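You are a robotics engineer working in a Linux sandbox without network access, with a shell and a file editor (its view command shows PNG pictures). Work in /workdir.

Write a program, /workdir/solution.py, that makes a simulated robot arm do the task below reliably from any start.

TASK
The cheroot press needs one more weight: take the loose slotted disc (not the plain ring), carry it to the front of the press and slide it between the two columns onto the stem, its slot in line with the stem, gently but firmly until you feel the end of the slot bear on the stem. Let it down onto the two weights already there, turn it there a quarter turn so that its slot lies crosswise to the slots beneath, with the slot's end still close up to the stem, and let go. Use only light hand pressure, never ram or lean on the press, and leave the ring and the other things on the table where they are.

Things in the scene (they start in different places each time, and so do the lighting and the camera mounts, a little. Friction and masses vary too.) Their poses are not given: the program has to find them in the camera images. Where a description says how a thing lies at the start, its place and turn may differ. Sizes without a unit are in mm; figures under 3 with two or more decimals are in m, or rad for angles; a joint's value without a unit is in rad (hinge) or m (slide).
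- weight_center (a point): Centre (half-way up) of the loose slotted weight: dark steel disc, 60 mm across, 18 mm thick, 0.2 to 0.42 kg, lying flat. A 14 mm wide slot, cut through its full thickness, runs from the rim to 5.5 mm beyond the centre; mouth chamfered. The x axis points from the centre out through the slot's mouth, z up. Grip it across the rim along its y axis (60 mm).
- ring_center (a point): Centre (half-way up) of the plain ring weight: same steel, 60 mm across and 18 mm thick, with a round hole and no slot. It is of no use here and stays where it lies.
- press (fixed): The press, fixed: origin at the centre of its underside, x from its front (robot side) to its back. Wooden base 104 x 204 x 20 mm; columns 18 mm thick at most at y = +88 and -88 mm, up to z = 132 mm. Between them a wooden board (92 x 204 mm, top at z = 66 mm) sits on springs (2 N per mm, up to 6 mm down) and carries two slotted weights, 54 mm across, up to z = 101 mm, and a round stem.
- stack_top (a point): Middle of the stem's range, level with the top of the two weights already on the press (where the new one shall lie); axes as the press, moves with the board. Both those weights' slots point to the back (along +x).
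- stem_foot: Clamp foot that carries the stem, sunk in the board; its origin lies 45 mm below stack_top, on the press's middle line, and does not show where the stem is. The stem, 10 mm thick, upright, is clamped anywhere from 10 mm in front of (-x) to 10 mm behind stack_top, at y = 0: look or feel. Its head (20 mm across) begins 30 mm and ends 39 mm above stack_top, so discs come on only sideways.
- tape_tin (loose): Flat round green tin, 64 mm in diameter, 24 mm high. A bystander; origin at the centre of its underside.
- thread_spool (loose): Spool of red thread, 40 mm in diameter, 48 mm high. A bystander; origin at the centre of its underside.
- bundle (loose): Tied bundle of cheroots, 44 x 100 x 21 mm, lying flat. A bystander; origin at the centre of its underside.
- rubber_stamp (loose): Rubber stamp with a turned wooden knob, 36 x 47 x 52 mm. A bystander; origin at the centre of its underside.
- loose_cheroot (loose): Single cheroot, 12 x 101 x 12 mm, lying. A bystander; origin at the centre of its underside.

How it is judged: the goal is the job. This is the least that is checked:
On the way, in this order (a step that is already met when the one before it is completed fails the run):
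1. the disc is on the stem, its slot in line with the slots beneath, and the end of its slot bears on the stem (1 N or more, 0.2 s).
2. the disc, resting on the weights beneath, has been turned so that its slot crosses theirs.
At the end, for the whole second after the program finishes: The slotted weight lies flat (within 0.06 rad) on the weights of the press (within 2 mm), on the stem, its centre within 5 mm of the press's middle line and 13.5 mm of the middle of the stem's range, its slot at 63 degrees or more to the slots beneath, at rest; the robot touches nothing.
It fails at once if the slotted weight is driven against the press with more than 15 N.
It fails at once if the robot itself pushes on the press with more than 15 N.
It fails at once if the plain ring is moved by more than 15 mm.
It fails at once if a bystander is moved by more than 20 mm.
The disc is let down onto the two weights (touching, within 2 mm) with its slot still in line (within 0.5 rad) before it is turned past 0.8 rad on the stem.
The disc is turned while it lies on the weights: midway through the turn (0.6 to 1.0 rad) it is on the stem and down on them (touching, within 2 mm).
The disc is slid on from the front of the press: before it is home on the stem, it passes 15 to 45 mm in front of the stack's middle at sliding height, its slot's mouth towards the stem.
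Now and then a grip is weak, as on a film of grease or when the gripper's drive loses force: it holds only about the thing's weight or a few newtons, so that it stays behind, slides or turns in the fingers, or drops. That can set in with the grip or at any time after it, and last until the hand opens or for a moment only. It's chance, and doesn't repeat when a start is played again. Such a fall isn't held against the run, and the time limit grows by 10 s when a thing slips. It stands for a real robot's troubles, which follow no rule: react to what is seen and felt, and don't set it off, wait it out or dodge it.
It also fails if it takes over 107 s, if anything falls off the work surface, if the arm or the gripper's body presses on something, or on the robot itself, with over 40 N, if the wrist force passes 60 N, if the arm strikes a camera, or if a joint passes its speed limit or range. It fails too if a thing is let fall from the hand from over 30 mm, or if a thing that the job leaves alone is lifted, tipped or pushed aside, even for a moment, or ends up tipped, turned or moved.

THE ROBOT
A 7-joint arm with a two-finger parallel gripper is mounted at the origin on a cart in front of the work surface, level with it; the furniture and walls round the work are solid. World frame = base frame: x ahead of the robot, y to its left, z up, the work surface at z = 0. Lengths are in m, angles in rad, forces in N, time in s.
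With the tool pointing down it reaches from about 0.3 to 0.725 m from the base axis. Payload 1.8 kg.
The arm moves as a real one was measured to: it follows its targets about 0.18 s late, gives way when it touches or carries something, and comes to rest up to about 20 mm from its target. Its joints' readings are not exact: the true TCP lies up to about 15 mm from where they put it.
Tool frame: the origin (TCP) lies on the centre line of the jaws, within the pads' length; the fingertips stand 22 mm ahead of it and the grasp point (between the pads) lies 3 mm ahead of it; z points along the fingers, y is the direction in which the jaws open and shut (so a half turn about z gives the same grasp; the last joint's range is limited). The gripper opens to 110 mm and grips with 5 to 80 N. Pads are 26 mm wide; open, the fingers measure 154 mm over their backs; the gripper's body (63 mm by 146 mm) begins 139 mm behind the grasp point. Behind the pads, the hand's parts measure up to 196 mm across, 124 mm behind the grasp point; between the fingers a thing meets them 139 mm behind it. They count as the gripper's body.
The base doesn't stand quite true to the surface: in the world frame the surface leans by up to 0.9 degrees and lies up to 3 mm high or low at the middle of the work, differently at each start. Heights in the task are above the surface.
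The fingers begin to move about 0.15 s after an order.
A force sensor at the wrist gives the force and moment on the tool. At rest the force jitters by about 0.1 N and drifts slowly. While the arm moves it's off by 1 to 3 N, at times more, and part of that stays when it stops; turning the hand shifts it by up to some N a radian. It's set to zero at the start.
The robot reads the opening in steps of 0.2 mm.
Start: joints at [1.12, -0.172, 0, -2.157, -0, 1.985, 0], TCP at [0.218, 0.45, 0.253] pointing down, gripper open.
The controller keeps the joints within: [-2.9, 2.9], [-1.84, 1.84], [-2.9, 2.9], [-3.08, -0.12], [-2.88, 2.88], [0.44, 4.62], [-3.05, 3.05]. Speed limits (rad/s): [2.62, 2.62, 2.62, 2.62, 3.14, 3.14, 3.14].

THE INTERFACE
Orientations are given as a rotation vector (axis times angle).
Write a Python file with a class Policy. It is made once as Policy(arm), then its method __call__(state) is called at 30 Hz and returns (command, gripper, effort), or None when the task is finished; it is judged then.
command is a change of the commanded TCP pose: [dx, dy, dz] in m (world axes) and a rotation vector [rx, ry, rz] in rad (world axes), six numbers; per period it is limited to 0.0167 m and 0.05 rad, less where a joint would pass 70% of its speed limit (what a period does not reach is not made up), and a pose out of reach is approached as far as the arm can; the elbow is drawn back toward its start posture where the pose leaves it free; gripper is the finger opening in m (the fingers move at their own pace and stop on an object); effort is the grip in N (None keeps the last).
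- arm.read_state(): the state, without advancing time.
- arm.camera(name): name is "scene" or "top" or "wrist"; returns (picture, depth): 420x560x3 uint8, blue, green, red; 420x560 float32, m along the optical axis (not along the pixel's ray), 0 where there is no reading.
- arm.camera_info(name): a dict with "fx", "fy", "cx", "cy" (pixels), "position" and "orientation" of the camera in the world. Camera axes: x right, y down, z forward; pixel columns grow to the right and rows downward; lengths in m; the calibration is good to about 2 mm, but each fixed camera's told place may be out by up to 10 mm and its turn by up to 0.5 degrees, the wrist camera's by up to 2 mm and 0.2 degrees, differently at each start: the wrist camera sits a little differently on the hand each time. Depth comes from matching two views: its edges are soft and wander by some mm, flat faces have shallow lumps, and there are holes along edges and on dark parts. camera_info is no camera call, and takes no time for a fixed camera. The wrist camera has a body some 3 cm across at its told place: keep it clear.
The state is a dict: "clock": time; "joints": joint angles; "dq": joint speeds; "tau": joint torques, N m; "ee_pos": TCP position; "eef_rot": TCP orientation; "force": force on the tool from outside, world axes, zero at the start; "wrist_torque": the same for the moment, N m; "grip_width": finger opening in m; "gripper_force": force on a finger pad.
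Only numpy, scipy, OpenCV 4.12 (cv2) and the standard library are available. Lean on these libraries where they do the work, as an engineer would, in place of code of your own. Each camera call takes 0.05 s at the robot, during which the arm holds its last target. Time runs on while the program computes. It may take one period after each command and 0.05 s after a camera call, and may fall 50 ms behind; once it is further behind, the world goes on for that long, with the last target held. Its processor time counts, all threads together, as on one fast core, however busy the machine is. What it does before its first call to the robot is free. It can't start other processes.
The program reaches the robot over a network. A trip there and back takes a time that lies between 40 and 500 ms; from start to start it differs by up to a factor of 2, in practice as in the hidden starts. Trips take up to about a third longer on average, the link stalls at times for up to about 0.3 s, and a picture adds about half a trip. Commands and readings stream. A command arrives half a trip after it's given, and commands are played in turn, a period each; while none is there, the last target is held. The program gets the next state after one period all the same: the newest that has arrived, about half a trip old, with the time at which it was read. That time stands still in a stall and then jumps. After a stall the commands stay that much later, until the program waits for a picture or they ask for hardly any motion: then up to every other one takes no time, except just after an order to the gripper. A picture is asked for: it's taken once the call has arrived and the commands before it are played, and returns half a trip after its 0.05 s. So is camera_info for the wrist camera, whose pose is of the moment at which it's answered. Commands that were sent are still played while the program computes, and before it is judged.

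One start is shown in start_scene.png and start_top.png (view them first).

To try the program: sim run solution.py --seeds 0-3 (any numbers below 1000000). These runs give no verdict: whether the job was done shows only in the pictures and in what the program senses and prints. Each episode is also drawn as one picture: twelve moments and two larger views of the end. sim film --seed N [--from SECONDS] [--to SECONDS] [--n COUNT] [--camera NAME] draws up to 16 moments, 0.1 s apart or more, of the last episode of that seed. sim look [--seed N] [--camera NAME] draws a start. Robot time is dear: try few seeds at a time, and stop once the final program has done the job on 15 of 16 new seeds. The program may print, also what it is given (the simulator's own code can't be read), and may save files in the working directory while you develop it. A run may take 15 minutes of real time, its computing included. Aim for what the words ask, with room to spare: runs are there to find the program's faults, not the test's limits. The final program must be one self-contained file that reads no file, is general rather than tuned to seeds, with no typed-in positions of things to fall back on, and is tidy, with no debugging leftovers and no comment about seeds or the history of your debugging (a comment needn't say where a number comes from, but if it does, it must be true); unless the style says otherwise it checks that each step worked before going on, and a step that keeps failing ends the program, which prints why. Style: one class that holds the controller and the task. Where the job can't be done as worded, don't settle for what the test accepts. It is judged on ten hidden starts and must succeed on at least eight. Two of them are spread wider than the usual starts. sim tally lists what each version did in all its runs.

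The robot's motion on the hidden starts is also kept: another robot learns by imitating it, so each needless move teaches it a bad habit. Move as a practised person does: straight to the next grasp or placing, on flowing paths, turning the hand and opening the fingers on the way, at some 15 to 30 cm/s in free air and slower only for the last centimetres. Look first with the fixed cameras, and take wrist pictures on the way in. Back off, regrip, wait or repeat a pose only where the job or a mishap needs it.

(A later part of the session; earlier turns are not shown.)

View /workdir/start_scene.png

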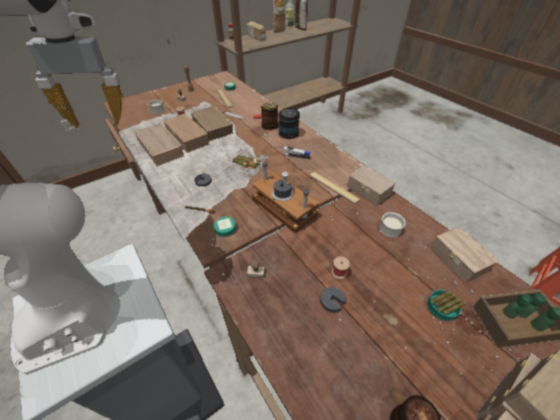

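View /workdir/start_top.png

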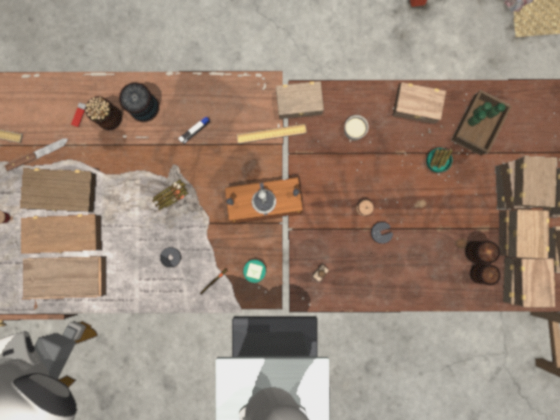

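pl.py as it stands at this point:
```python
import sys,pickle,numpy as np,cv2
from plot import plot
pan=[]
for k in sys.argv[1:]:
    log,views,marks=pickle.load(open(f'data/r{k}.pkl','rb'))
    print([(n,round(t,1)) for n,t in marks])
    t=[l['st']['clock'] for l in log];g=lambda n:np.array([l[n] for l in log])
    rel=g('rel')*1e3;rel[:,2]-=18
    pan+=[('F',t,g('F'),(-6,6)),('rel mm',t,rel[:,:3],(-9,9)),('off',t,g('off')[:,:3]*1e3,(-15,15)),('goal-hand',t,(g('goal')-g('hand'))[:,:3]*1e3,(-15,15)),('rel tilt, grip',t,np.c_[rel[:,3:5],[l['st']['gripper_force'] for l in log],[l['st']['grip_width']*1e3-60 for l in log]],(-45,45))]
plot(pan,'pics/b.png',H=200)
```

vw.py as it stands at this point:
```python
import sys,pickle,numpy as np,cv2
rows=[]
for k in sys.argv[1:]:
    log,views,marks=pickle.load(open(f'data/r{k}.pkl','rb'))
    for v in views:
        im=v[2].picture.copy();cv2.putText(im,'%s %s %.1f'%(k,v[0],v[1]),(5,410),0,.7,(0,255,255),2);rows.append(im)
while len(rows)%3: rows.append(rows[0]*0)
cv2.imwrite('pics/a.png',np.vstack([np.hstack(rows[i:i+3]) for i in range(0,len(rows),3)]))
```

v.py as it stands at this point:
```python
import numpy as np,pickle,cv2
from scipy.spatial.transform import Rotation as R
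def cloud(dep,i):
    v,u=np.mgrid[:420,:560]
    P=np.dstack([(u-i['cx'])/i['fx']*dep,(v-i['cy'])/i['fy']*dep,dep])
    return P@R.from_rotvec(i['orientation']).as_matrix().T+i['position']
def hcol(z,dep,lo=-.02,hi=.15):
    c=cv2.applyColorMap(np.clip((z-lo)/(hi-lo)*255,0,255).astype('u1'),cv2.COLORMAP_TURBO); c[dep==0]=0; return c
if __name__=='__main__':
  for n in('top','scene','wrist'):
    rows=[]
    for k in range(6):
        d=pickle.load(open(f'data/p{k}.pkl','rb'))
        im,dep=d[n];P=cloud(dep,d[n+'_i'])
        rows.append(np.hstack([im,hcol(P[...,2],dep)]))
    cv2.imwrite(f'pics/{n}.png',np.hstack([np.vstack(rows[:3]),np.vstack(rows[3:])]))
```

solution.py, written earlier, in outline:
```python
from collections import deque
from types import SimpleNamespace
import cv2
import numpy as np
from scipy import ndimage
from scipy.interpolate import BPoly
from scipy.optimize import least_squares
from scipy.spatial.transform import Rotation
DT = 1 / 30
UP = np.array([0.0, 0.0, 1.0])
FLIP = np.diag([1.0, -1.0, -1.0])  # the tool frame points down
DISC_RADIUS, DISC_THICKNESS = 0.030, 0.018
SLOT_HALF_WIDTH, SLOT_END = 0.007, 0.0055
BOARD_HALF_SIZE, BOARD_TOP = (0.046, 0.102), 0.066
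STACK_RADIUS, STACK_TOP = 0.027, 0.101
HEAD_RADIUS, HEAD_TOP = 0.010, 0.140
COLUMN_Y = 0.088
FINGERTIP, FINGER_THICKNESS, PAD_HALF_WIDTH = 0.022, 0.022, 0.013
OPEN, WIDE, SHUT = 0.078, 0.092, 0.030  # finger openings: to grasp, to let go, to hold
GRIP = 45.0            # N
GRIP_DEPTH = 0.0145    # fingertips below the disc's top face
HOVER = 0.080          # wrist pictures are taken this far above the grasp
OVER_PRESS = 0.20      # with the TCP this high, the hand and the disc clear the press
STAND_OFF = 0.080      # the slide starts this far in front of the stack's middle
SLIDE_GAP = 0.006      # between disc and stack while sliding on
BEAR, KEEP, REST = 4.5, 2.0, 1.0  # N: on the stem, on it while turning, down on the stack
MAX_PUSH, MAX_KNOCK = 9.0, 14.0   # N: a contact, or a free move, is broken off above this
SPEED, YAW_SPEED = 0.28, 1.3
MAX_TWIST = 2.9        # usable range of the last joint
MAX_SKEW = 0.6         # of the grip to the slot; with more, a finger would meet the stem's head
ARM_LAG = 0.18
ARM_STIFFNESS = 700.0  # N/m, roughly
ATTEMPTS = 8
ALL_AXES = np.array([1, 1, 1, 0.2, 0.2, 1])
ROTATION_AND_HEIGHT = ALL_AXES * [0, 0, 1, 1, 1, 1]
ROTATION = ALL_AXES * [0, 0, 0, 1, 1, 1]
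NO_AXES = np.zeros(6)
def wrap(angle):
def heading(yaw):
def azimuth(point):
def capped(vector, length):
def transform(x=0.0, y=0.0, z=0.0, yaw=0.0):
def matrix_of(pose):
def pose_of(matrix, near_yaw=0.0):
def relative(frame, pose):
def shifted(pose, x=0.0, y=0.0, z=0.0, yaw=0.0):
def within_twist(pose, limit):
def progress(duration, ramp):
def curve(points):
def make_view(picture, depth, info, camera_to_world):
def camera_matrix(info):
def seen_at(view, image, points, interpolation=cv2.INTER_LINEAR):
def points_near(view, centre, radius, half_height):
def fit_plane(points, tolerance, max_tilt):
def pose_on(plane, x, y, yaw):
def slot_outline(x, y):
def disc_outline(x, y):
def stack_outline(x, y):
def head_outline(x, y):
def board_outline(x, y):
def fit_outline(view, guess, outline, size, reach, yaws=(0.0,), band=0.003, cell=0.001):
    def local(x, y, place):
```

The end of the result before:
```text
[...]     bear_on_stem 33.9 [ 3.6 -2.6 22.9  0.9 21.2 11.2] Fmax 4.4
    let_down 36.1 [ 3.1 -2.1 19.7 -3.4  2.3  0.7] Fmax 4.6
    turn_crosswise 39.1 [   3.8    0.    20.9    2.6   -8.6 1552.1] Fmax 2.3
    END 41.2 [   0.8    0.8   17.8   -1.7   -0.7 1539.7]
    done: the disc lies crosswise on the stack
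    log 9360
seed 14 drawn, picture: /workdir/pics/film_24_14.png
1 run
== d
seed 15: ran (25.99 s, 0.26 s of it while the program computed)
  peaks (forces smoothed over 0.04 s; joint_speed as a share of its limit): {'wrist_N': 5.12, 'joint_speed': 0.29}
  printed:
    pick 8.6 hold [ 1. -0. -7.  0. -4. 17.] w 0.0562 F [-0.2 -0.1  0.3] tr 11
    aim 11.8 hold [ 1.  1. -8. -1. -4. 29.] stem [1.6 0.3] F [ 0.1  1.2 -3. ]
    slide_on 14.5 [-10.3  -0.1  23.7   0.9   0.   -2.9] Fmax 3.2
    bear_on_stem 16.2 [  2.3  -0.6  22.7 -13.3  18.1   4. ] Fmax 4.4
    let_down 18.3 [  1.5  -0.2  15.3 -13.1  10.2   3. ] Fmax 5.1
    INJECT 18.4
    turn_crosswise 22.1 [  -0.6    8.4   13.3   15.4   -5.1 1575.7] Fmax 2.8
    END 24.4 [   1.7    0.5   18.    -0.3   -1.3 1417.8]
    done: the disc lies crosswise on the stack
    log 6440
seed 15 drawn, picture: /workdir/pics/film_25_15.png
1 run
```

```bash
cd /workdir; python3 pl.py 9360 6600; python3 vw.py 9360 6600 8400
```

View /workdir/pics/b.png

View /workdir/pics/a.png

```text
[('pick', 0.0), ('carry', 6.0), ('recover', 8.2), ('put_down', 8.2), ('recover', 8.3), ('search', 8.3), ('pick', 10.2), ('carry', 15.4), ('take_aim', 16.9), ('recover', 17.6), ('put_down', 17.6), ('search', 24.3), ('pick', 25.0), ('carry', 27.8), ('take_aim', 28.9), ('slide_on', 29.5), ('bear_on_stem', 32.1), ('let_down', 33.9), ('turn_crosswise', 36.1), ('let_go', 39.1)]
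[('pick', 0.0), ('carry', 7.3), ('recover', 8.9), ('put_down', 8.9), ('search', 15.8), ('pick', 16.6), ('carry', 19.8), ('take_aim', 21.1), ('slide_on', 21.9), ('bear_on_stem', 24.7), ('let_down', 26.2), ('turn_crosswise', 28.3), ('let_go', 32.1)]
```

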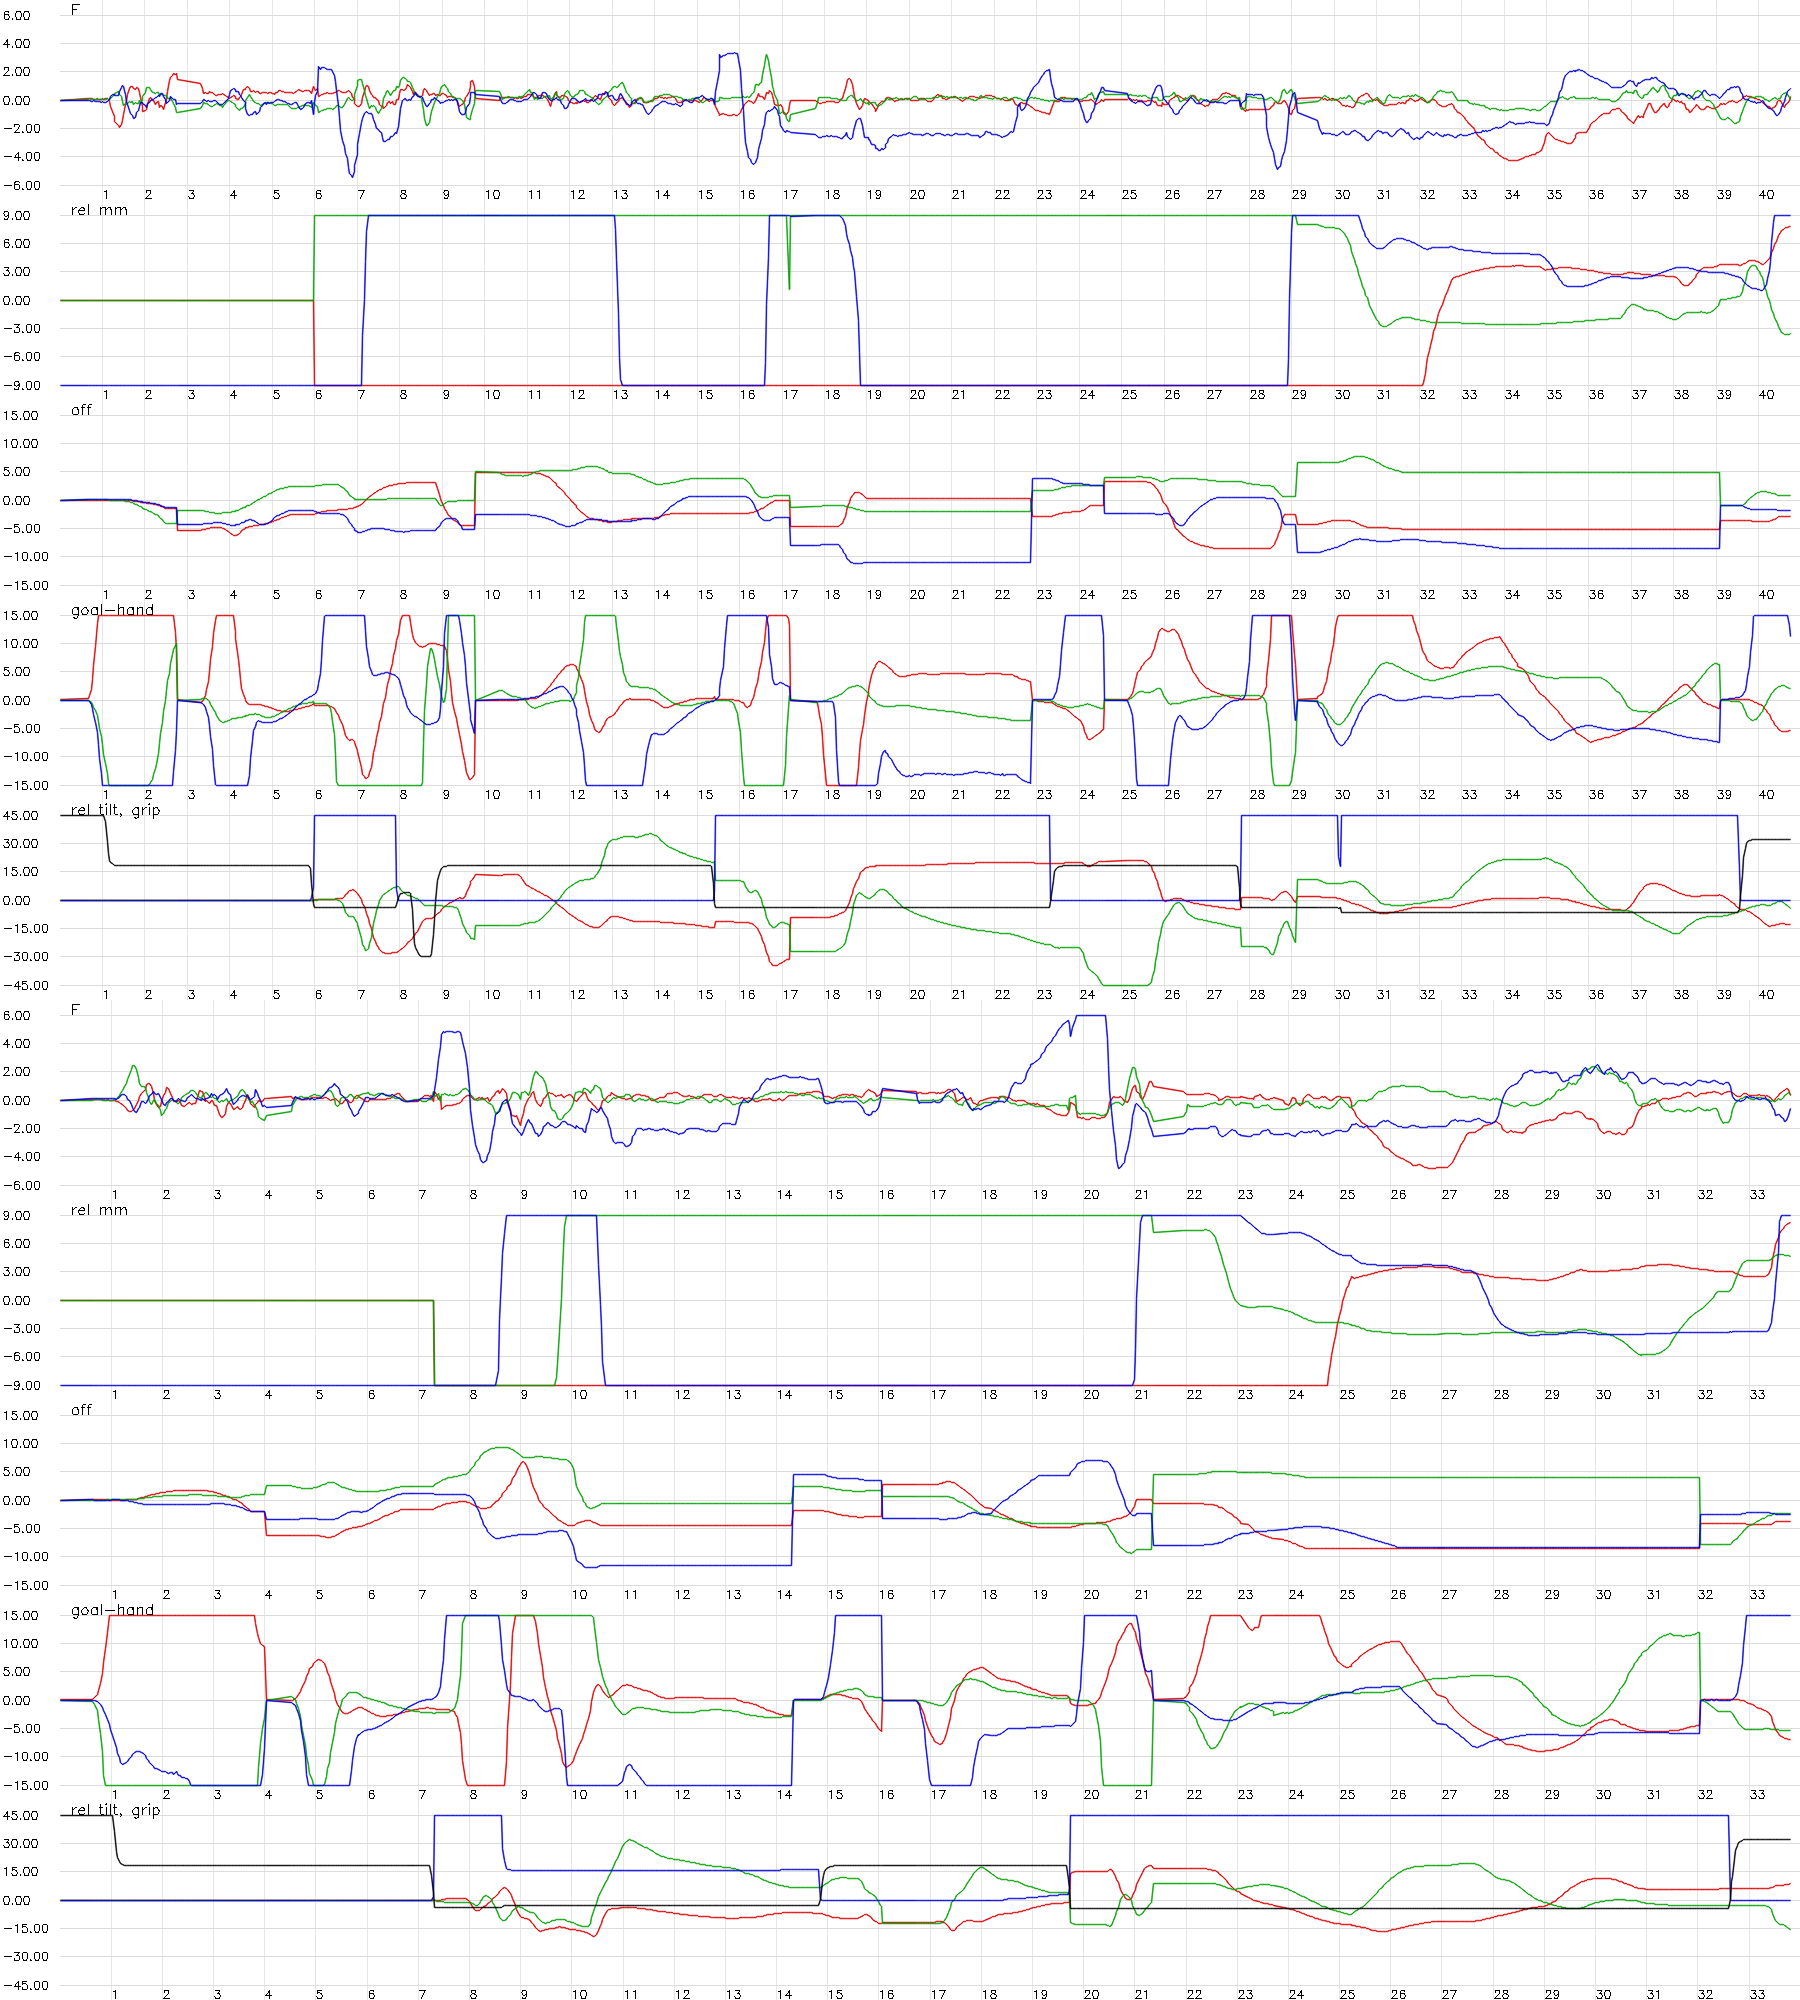

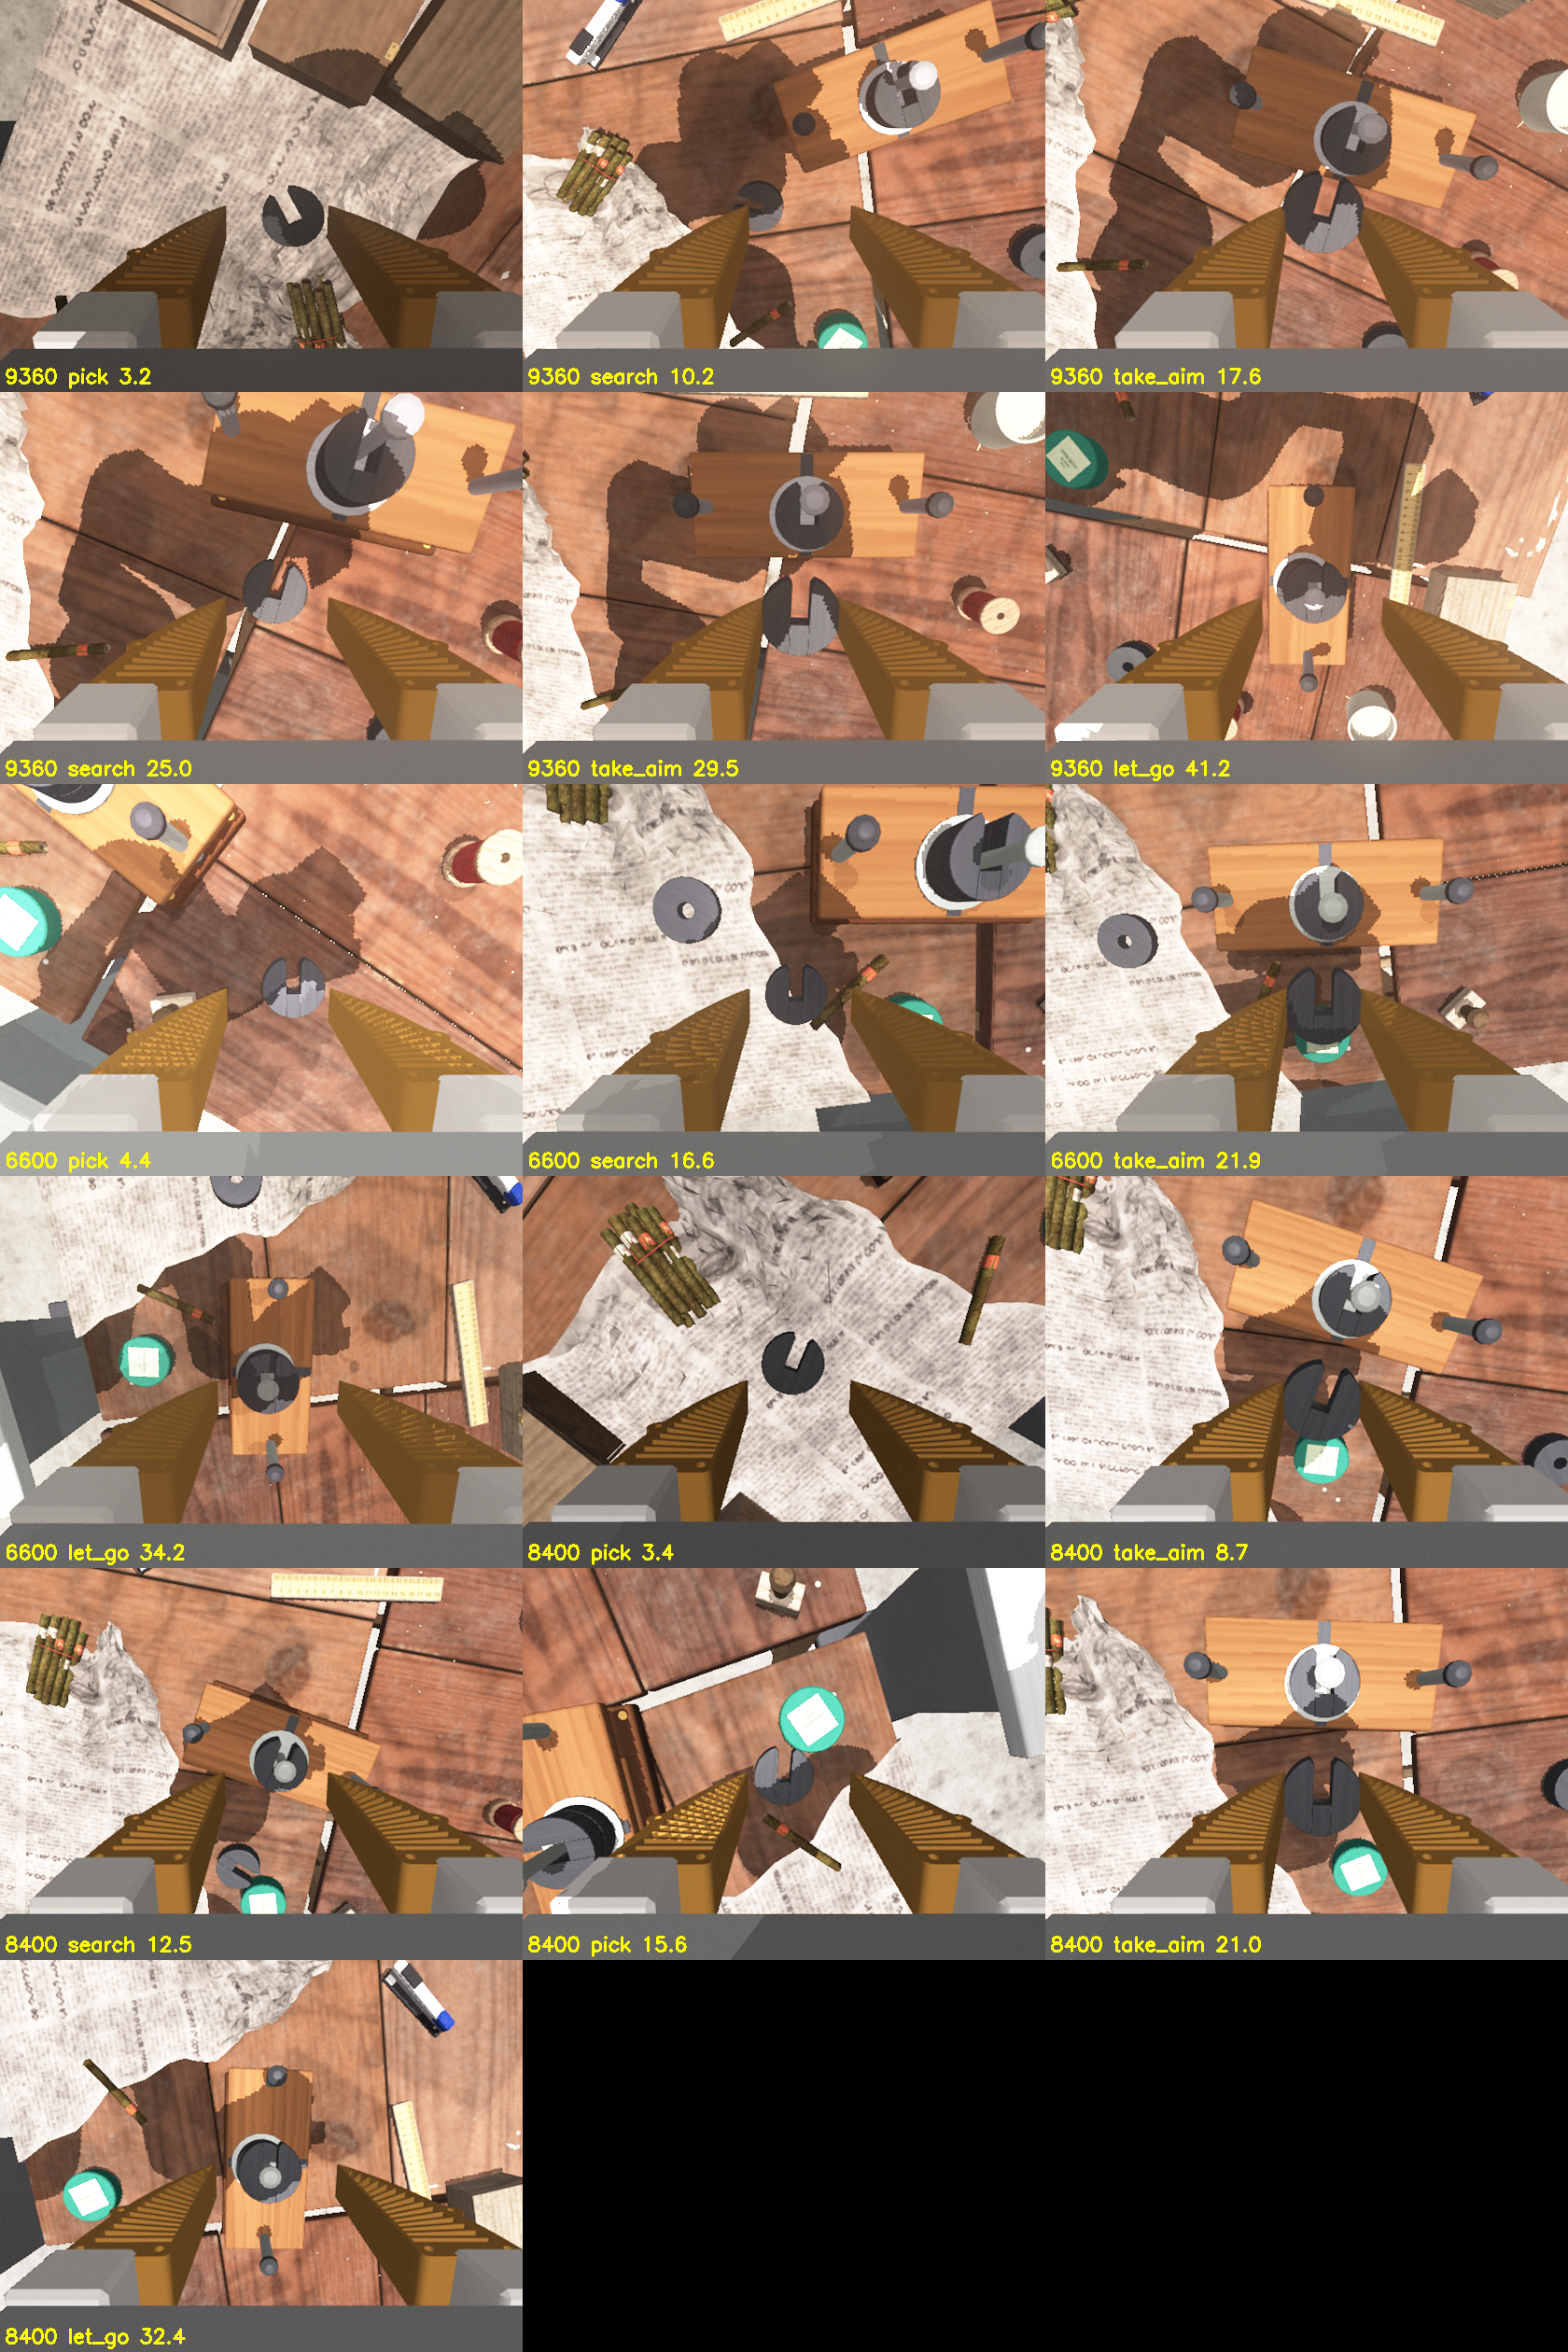

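```bash
cd /workdir; cat > t6.py <<'E'
import pickle
from solution import *
import solution
from v import hcol
np.set_printoptions(precision=4,suppress=True)
log,views,marks=pickle.load(open('data/r9360.pkl','rb'))
ph,t,v,hand,disc,stack,hold=views[2]
g=pose_of(matrix_of(hand)@matrix_of(hold))
oa=solution.agreement
def ag(c,d):
    r=oa(c,d);print(r);ims.append(cv2.resize(((c+1)*127).astype('u1'),(400,400),interpolation=0));return r
ims=[];solution.agreement=ag
print(g,measure_disc(v,g,reach=.02,half_height=.02))
cv2.imwrite('pics/b.png',np.hstack(ims))
rows=[]
for k in range(6):
    d=pickle.load(open(f'data/p{k}.pkl','rb'));v=make_view(*d['top'],d['top_i'],camera_matrix(d['top_i']));pl,h=height_map(v)
    lab=cv2.cvtColor(v.picture,cv2.COLOR_BGR2LAB).astype('f4')
    hue=np.degrees(np.arctan2(lab[...,2]-128,lab[...,1]-128));ch=np.hypot(lab[...,2]-128,lab[...,1]-128)
    rows.append(np.hstack([cv2.resize(x[140:330,110:400],None,fx=1.8,fy=1.8,interpolation=0) for x in(v.picture,hcol(h,h+9,-.005,.025),hcol(hue,h+9,0,120),hcol(ch,h+9,0,40))]))
cv2.imwrite('pics/a.png',np.vstack(rows))
E
python3 t6.py
```

View /workdir/pics/b.png

View /workdir/pics/a.png

```text
0.9493903681264172
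[ 0.6093 -0.0648  0.1369 -0.0296 -0.0571  0.1729] [ 0.6177 -0.0605  0.1377 -0.0283 -0.0558  0.2238]
```

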